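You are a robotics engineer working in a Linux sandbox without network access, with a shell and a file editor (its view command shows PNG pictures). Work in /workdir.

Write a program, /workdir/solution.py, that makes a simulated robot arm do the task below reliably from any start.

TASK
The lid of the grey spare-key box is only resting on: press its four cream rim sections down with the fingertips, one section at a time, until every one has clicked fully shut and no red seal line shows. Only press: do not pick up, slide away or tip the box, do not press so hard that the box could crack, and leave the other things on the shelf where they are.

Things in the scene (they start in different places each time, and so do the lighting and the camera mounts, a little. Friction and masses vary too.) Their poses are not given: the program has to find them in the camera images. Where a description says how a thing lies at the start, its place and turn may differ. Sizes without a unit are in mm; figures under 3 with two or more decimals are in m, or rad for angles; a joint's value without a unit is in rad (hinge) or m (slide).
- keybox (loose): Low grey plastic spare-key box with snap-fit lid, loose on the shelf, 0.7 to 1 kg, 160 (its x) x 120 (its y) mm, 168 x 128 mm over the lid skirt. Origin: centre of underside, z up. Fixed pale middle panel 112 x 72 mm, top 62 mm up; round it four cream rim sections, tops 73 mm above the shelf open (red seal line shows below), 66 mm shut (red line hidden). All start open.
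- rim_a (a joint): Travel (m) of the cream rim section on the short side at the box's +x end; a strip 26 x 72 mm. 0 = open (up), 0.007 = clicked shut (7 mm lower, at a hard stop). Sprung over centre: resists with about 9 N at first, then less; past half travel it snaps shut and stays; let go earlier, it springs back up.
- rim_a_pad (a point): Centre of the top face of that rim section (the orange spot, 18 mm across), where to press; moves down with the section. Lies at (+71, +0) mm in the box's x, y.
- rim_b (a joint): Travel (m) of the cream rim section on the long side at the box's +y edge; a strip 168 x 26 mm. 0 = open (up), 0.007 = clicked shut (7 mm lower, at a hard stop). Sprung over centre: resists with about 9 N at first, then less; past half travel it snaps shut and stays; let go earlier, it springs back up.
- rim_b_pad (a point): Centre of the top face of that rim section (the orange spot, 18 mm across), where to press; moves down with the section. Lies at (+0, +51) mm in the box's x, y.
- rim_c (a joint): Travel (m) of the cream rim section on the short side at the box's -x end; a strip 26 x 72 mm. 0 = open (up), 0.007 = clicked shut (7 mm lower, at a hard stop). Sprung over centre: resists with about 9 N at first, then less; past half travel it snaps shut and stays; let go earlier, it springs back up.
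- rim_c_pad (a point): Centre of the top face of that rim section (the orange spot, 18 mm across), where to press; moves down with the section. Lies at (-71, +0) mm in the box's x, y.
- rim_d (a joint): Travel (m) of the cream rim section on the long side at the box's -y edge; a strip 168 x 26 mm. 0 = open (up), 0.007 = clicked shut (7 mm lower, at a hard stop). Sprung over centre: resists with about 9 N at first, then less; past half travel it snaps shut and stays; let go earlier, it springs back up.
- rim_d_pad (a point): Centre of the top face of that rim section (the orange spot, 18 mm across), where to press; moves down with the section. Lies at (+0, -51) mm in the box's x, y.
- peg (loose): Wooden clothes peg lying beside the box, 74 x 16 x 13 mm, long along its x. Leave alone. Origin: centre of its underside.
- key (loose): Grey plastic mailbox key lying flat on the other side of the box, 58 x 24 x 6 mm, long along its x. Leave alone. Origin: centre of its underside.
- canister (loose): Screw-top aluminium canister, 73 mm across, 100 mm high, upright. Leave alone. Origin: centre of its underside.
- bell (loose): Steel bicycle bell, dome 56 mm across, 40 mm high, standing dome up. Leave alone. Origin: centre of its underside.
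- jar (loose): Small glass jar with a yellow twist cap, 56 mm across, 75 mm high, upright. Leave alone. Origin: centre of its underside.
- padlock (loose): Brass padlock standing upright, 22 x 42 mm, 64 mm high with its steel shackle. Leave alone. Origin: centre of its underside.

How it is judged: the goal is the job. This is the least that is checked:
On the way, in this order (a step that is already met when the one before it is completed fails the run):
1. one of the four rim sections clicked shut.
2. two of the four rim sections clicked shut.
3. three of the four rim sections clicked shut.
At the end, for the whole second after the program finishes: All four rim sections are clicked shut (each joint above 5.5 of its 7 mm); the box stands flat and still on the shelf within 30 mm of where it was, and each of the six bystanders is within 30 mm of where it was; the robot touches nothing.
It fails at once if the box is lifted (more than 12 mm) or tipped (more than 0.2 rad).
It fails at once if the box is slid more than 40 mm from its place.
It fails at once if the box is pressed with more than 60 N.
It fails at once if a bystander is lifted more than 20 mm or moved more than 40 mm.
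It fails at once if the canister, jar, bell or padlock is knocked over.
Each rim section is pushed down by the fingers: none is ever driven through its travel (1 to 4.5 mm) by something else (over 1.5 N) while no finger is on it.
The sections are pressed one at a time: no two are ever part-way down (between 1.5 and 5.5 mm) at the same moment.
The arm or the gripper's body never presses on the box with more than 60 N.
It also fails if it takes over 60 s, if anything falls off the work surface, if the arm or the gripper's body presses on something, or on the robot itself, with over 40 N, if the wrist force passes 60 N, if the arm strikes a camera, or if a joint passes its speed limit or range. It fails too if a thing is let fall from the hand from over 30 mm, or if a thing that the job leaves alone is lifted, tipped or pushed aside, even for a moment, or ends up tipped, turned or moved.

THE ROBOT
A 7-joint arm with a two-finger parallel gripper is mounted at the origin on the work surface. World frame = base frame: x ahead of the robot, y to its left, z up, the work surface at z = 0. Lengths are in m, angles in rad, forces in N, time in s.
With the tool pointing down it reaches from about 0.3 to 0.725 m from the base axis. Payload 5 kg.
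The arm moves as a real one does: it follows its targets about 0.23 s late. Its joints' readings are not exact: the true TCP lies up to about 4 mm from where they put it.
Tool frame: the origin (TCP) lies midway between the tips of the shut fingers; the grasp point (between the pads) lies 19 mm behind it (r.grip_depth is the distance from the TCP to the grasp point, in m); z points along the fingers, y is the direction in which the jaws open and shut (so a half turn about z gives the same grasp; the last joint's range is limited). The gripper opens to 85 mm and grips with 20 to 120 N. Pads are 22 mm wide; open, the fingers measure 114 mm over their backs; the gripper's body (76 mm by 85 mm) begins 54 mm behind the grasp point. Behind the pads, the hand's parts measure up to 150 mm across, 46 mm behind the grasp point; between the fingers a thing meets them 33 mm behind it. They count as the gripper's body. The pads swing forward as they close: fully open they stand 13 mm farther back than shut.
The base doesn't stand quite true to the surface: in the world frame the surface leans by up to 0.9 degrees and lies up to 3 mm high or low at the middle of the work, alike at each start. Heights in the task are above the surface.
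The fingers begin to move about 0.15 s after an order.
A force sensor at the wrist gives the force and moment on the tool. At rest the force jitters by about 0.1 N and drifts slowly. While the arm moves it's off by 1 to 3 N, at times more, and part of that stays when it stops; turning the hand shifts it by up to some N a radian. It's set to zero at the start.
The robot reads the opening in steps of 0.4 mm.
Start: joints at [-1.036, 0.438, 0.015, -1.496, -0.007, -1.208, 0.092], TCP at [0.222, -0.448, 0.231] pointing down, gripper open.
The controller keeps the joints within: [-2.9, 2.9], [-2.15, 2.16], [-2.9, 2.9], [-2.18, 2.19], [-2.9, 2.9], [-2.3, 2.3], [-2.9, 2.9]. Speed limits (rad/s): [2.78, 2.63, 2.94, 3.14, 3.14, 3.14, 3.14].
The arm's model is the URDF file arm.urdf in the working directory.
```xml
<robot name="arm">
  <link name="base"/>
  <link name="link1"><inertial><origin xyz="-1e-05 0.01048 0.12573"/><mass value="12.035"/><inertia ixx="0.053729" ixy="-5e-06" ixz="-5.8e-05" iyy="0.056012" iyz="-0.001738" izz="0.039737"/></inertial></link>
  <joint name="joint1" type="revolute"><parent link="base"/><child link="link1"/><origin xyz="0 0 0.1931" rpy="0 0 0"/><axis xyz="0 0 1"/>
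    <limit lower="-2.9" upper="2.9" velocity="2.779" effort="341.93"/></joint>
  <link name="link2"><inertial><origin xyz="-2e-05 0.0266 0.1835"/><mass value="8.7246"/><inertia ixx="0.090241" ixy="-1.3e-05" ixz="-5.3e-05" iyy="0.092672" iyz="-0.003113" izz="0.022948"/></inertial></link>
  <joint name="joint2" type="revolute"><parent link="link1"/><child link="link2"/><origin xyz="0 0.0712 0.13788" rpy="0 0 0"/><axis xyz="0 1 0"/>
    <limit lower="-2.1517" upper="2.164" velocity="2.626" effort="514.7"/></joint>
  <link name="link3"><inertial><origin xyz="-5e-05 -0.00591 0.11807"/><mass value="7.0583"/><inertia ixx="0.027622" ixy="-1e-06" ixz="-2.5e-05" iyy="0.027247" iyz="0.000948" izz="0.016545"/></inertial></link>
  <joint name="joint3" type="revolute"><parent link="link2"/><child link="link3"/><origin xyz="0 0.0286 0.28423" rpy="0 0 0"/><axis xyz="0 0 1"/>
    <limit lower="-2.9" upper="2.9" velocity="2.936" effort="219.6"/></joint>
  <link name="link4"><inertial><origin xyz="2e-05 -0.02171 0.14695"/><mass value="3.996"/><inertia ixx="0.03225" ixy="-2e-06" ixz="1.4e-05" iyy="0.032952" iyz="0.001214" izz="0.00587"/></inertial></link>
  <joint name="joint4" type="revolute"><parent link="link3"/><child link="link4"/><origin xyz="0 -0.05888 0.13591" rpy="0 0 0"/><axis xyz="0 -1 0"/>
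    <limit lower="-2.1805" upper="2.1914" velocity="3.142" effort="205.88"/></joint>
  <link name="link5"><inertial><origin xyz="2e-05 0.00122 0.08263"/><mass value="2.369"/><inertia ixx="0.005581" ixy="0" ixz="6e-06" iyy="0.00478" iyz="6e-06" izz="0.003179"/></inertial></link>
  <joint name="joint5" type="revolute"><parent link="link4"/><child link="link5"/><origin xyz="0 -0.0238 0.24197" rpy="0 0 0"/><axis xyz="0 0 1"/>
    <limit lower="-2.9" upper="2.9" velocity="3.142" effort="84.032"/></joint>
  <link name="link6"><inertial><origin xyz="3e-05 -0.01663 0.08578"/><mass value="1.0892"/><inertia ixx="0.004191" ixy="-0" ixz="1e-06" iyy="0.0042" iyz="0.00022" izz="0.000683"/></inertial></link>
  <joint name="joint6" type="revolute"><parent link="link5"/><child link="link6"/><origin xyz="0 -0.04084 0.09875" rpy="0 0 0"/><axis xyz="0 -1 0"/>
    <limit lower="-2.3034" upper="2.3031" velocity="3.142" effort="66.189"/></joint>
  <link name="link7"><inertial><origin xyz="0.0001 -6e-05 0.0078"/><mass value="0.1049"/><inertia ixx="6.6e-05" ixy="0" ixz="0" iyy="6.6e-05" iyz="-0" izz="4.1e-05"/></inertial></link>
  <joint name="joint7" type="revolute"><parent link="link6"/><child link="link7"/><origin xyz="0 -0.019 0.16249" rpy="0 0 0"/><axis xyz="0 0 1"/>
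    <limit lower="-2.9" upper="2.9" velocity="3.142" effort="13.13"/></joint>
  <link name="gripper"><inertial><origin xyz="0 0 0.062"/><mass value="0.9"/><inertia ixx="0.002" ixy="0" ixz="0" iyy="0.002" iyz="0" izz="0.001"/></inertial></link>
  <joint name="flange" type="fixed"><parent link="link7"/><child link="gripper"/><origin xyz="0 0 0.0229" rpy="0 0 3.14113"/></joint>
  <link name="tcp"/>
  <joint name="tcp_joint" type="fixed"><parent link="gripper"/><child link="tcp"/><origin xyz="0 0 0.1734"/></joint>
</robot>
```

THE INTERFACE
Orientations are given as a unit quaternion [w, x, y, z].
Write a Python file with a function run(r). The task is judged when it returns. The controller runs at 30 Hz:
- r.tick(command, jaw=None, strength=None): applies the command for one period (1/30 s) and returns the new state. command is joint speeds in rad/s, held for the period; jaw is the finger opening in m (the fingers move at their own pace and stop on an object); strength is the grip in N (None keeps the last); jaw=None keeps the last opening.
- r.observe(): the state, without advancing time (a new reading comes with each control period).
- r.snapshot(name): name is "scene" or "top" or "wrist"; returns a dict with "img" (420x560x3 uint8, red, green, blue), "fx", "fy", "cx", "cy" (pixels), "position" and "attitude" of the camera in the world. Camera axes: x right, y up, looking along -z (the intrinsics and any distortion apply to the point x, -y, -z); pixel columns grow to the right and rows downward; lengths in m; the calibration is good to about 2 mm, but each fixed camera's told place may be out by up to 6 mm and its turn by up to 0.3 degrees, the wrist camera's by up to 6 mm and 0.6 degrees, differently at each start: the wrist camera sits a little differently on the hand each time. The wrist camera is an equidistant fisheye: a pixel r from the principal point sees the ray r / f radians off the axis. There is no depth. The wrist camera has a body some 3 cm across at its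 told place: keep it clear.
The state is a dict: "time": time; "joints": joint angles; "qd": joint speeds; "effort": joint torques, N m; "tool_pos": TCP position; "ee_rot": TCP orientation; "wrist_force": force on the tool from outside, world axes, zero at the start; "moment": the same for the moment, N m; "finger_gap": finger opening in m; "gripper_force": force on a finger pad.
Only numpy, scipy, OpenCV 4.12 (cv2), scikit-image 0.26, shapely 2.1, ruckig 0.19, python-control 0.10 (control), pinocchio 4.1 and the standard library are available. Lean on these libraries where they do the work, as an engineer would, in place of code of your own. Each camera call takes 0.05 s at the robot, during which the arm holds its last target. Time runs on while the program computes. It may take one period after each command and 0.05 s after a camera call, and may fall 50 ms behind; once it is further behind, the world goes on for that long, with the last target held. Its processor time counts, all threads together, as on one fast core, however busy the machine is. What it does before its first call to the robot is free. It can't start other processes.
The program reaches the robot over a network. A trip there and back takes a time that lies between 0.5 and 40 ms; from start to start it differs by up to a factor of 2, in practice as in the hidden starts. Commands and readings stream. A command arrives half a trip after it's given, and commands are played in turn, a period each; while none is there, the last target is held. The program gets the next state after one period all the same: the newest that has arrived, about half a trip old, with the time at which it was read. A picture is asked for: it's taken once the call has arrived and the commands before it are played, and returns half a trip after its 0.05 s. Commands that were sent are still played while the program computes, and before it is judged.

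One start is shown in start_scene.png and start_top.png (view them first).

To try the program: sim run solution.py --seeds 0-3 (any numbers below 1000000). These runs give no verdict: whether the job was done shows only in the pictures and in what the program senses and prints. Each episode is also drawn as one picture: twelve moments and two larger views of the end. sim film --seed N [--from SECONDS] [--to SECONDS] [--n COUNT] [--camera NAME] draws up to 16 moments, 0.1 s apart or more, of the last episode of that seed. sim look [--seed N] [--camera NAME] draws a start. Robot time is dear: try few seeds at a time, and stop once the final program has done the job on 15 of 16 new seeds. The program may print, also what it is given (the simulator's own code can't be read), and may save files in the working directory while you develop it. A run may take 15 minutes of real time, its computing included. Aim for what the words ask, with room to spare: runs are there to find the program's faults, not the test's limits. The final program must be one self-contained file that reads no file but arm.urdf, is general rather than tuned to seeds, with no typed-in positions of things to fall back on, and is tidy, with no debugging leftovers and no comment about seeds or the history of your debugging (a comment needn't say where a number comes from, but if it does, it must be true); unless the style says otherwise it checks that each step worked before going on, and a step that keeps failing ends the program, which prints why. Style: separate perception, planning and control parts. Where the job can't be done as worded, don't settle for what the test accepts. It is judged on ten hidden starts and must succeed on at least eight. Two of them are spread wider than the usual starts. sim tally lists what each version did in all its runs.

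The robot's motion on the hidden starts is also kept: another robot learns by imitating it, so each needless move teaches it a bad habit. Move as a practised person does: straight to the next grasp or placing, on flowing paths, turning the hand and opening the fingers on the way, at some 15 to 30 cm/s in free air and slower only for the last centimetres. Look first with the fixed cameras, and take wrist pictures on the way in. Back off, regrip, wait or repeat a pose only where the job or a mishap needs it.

View /workdir/start_scene.png

View /workdir/start_top.png

```bash
cd /workdir; ls -la; sim --help; sim run --help; sim look --help; nproc
```

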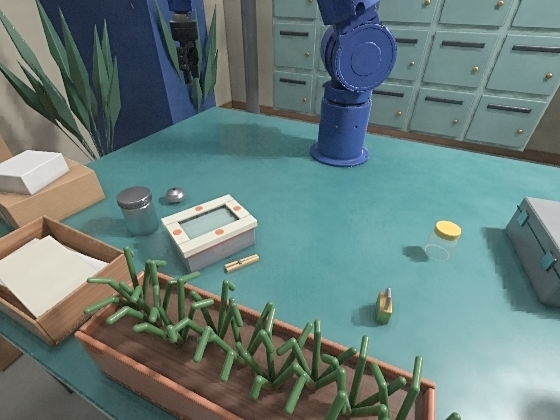

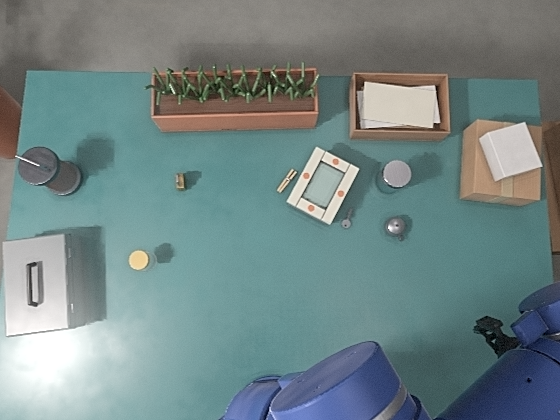

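```text
total 680
drwxr-xr-x  3 agent agent   4096 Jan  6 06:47 .
drwxr-xr-x 23 root  root    4096 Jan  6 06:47 ..
-rw-r--r--  1 agent agent   3484 Jan  1  1970 arm.urdf
drwxr-xr-x  2 agent agent   4096 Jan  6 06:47 pics
-rw-r--r--  1 agent agent 353066 Jan  1  1970 start_scene.png
-rw-r--r--  1 agent agent 320499 Jan  1  1970 start_top.png
usage: sim [-h] {run,look,film,tally} ...

positional arguments:
  {run,look,film,tally}

options:
  -h, --help            show this help message and exit
usage: sim run [-h] [--seeds SEEDS] [--film] program

positional arguments:
  program

options:
  -h, --help     show this help message and exit
  --seeds SEEDS
  --film
usage: sim look [-h] [--seed SEED] [--camera CAMERA]

options:
  -h, --help       show this help message and exit
  --seed SEED
  --camera CAMERA
4
```

```bash
cd /workdir; for s in 1 2 3 4 5 6 7 8; do sim look --seed $s; done; sim look --seed 1 --camera wrist; ls -la pics; sim film --help
```

```text
picture: /workdir/pics/look_1.png
picture: /workdir/pics/look_2.png
picture: /workdir/pics/look_3.png
picture: /workdir/pics/look_4.png
picture: /workdir/pics/look_5.png
picture: /workdir/pics/look_6.png
picture: /workdir/pics/look_7.png
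picture: /workdir/pics/look_8.png
picture: /workdir/pics/look_9.png
total 3044
drwxr-xr-x 2 agent agent   4096 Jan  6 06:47 .
drwxr-xr-x 3 agent agent   4096 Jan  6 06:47 ..
-rw-r--r-- 1 agent agent 351034 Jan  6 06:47 look_1.png
-rw-r--r-- 1 agent agent 351933 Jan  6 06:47 look_2.png
-rw-r--r-- 1 agent agent 354817 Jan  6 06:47 look_3.png
-rw-r--r-- 1 agent agent 349347 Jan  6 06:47 look_4.png
-rw-r--r-- 1 agent agent 353975 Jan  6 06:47 look_5.png
-rw-r--r-- 1 agent agent 353653 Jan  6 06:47 look_6.png
-rw-r--r-- 1 agent agent 348322 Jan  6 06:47 look_7.png
-rw-r--r-- 1 agent agent 345400 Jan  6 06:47 look_8.png
-rw-r--r-- 1 agent agent 280662 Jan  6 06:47 look_9.png
usage: sim film [-h] [--seed SEED] [--from START] [--to STOP] [--n N]
                [--camera CAMERA]

options:
  -h, --help       show this help message and exit
  --seed SEED
  --from START
  --to STOP
  --n N
  --camera CAMERA
```

```bash
cd /workdir; for s in 1 2 3 4 5 6 7 8 9; do sim look --seed $s --camera top; done; python3 -c "
import cv2,numpy as np
a=[cv2.imread(f'pics/look_{i}.png') for i in range(1,10)]
cv2.imwrite('m1.png',np.vstack([np.hstack(a[i:i+3]) for i in (0,3,6)]))
a=[cv2.imread(f'pics/look_{i}.png') for i in range(10,19)]
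cv2.imwrite('m2.png',np.vstack([np.hstack(a[i:i+3]) for i in (0,3,6)]))
"
```

View /workdir/m1.png

View /workdir/m2.png

```text
picture: /workdir/pics/look_10.png
picture: /workdir/pics/look_11.png
picture: /workdir/pics/look_12.png
picture: /workdir/pics/look_13.png
picture: /workdir/pics/look_14.png
picture: /workdir/pics/look_15.png
picture: /workdir/pics/look_16.png
picture: /workdir/pics/look_17.png
picture: /workdir/pics/look_18.png
```

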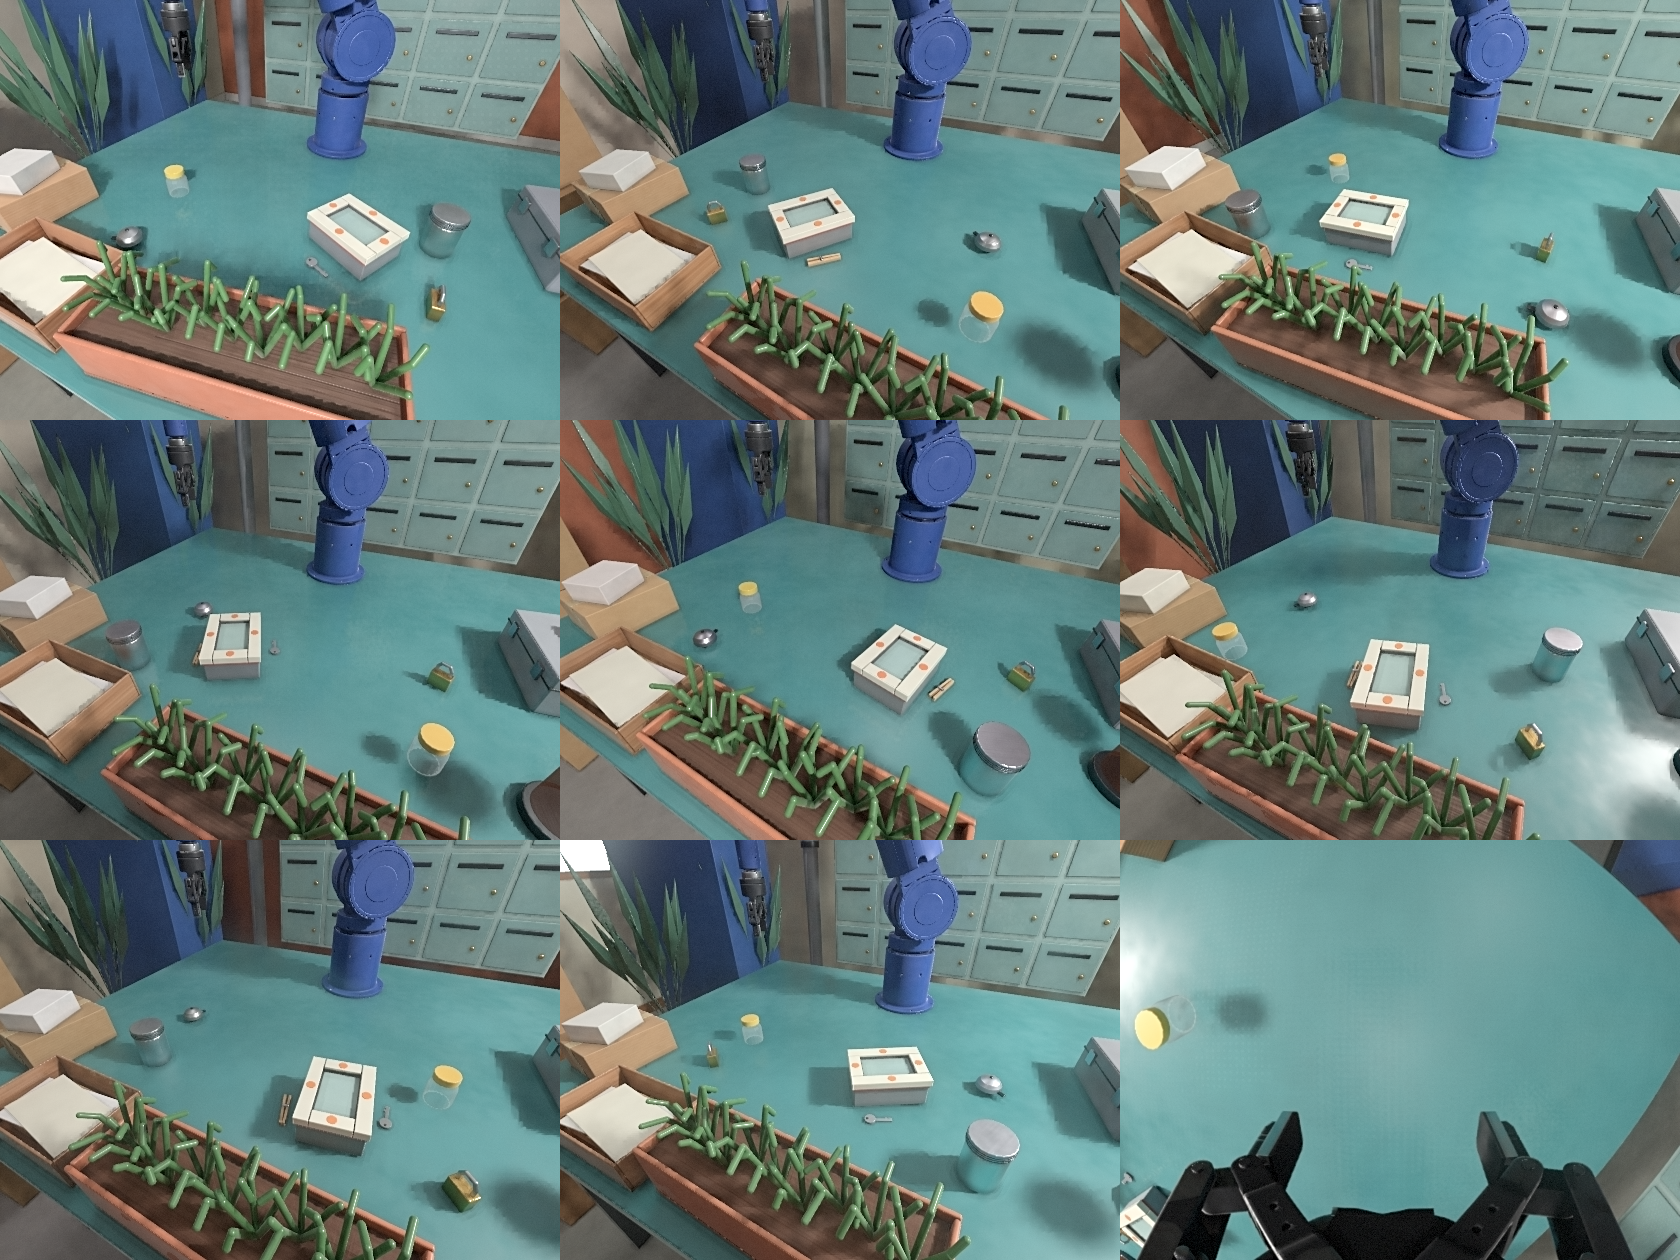

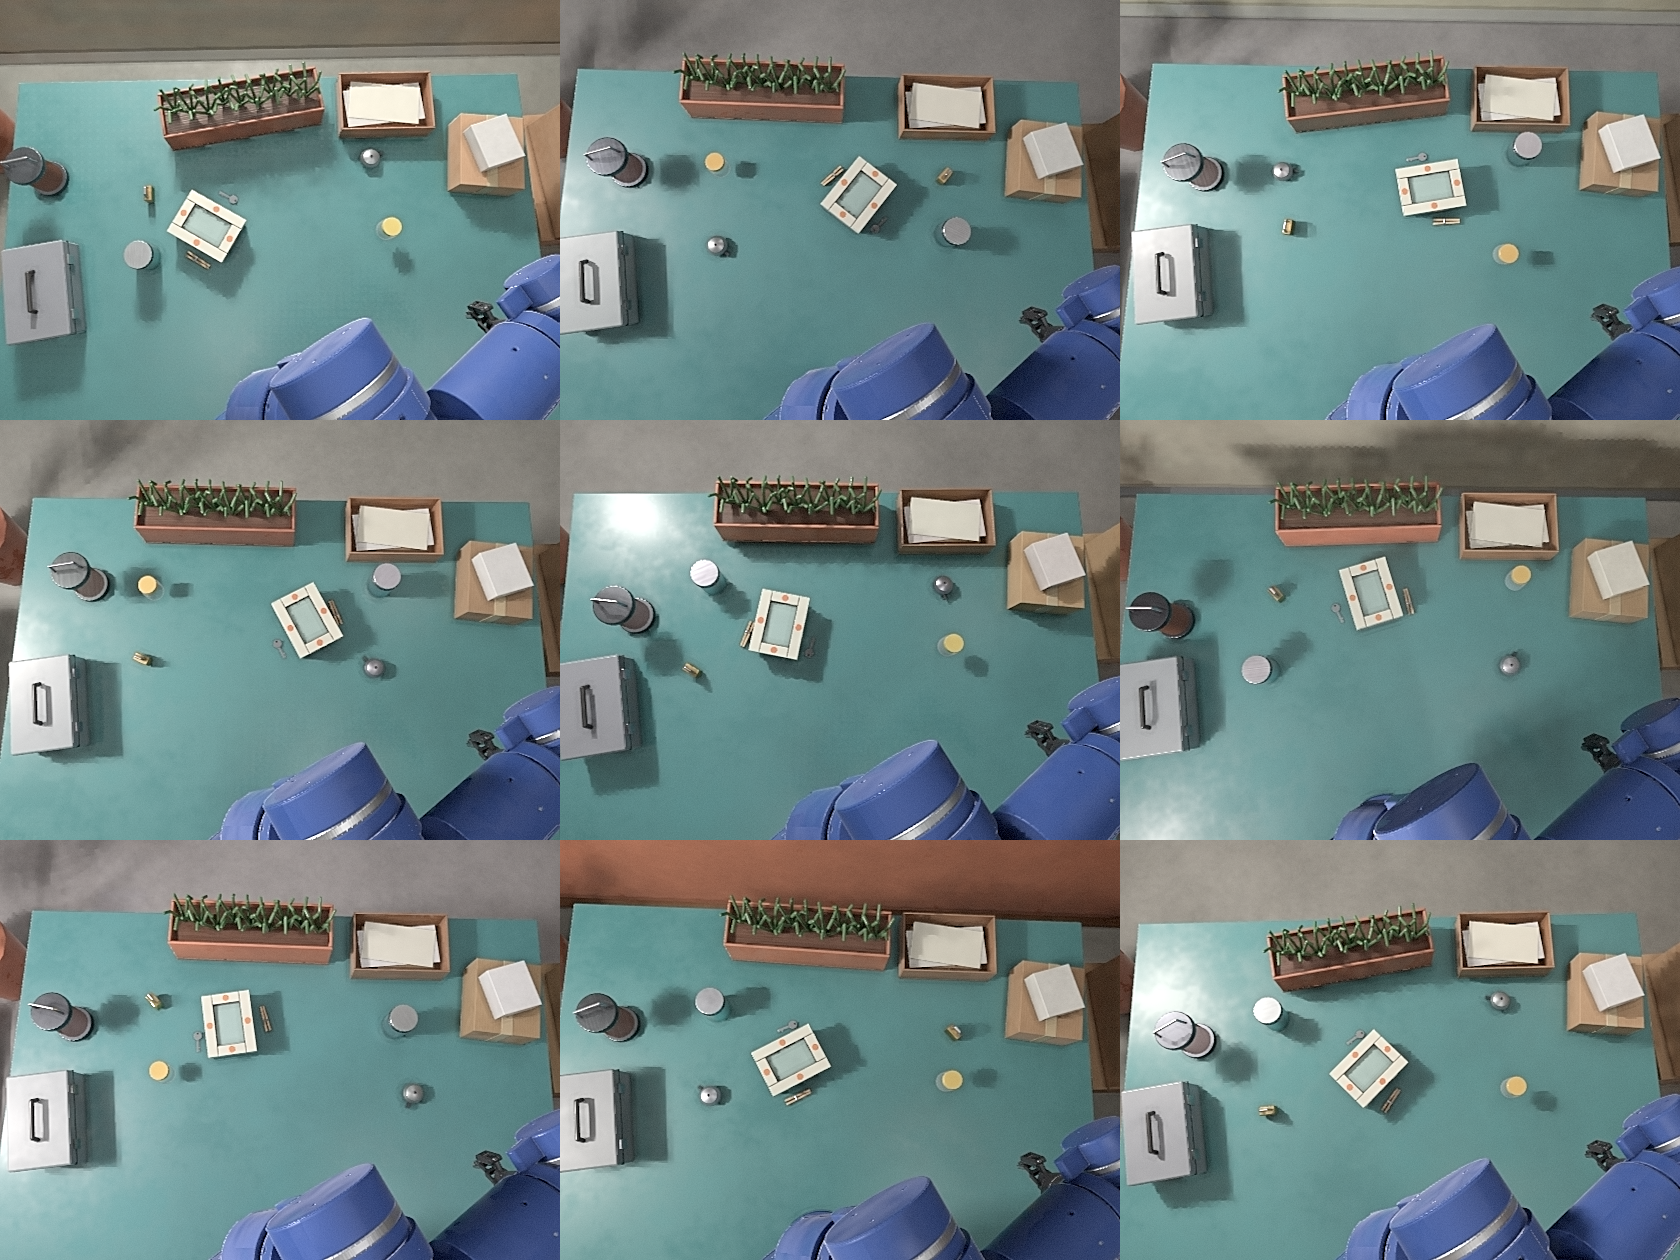

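```bash
cd /workdir; mkdir -p data; cat > probe.py <<'E'
import numpy as np, pickle, time
def run(r):
    s=r.observe(); print(s, r.grip_depth, [a for a in dir(r) if not a.startswith('_')])
    d={n:r.snapshot(n) for n in ('top','scene','wrist')}
    for n in d: print(n,{k:v for k,v in d[n].items() if k!='img'})
    d['s']=s
    pickle.dump(d,open(f'data/p{time.time_ns()}.pkl','wb'))
E
sim run probe.py --seeds 0-1; ls data
```

```text
seed 0: ran (1.46 s)
  peaks (forces smoothed over 0.04 s; joint_speed as a share of its limit): {'wrist_N': 0.01, 'joint_speed': 0.0}
  printed:
    {'time': 0.0, 'joints': array([-1.03570843,  0.43812731,  0.01511792, -1.49680571, -0.00671284,
           -1.20803914,  0.09172952]), 'qd': array([-1.01140877e-03, -4.75114922e-04, -9.26682021e-04, -1.42021320e-05,
            6.82638292e-04,  1.41092328e-03,  1.03174880e-04]), 'effort': array([-4.48672794e-01, -5.21870570e+01, -3.64288644e+00,  1.88980803e+01,
           -1.14651927e+00, -1.46449643e-02,  1.50631950e-02]), 'tool_pos': array([ 0.22176373, -0.44770013,  0.23077998]), 'ee_rot': array([-3.60116892e-04,  8.49664588e-01, -5.27323091e-01, -5.62147908e-04]), 'wrist_force': array([0., 0., 0.]), 'moment': array([-0.00174354, -0.00112778, -0.00262255]), 'gripper_force': 0.0, 'finger_gap': 0.085314} 0.0187 ['MotionError', 'grip_depth', 'observe', 'snapshot', 'tick']
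    top {'fx': 437.2354532773988, 'fy': 437.2354532773988, 'cx': 275.09456529248195, 'cy': 209.31196856582235, 'position': array([ 0.32839313, -0.01914917,  1.19729176]), 'attitude': array([-0.7016344 , -0.06370139,  0.06252169,  0.70692456])}
    scene {'fx': 288.8858762405788, 'fy': 288.8858762405788, 'cx': 279.44989533858137, 'cy': 211.65522411252215, 'position': array([0.97626462, 0.23108428, 0.50246209]), 'attitude': array([0.46904291, 0.22085768, 0.35722765, 0.7769228 ])}
    wrist {'fx': 325.19226210127806, 'fy': 325.19226210127806, 'cx': 279.1680299464206, 'cy': 203.46708072985274, 'position': array([ 0.25921011, -0.52426628,  0.3744073 ]), 'attitude': array([-0.22464997,  0.03775632, -0.16197469,  0.96014116])}
seed 1: ran (1.46 s)
  peaks (forces smoothed over 0.04 s; joint_speed as a share of its limit): {'wrist_N': 0.01, 'joint_speed': 0.0}
  printed:
    {'time': 0.0, 'joints': array([-1.03568961,  0.43814456,  0.01509167, -1.49682444, -0.00670752,
           -1.20798936,  0.09169231]), 'qd': array([-8.61019576e-04, -9.31802179e-05,  1.03543709e-03,  8.75492959e-04,
            8.11733389e-04,  6.30285958e-04,  3.97814721e-04]), 'effort': array([-4.46471060e-01, -5.21706741e+01, -3.63501054e+00,  1.89175825e+01,
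           -1.13192551e+00, -8.35274878e-03,  1.48066815e-02]), 'tool_pos': array([ 0.22176462, -0.44770477,  0.23076664]), 'ee_rot': array([-3.54466265e-04,  8.49672626e-01, -5.27310148e-01, -5.57356978e-04]), 'wrist_force': array([0., 0., 0.]), 'moment': array([ 0.00258796, -0.00592114,  0.00175183]), 'gripper_force': 0.0, 'finger_gap': 0.085314} 0.0187 ['MotionError', 'grip_depth', 'observe', 'snapshot', 'tick']
    top {'fx': 437.2354532773988, 'fy': 437.2354532773988, 'cx': 275.09456529248195, 'cy': 209.31196856582235, 'position': array([ 0.31073217, -0.00866151,  1.21826406]), 'attitude': array([-0.69670945, -0.06844645,  0.06373796,  0.71123027])}
    scene {'fx': 288.8858762405788, 'fy': 288.8858762405788, 'cx': 279.44989533858137, 'cy': 211.65522411252215, 'position': array([0.97934119, 0.20982565, 0.46402297]), 'attitude': array([0.48815942, 0.23789167, 0.36121479, 0.75804473])}
    wrist {'fx': 325.19226210127806, 'fy': 325.19226210127806, 'cx': 279.1680299464206, 'cy': 203.46708072985274, 'position': array([ 0.2592038 , -0.52426921,  0.37441355]), 'attitude': array([-0.22465012,  0.03775625, -0.1619747 ,  0.96014113])}
2 run
p1799218113082209154.pkl
p1799218114554274298.pkl
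```

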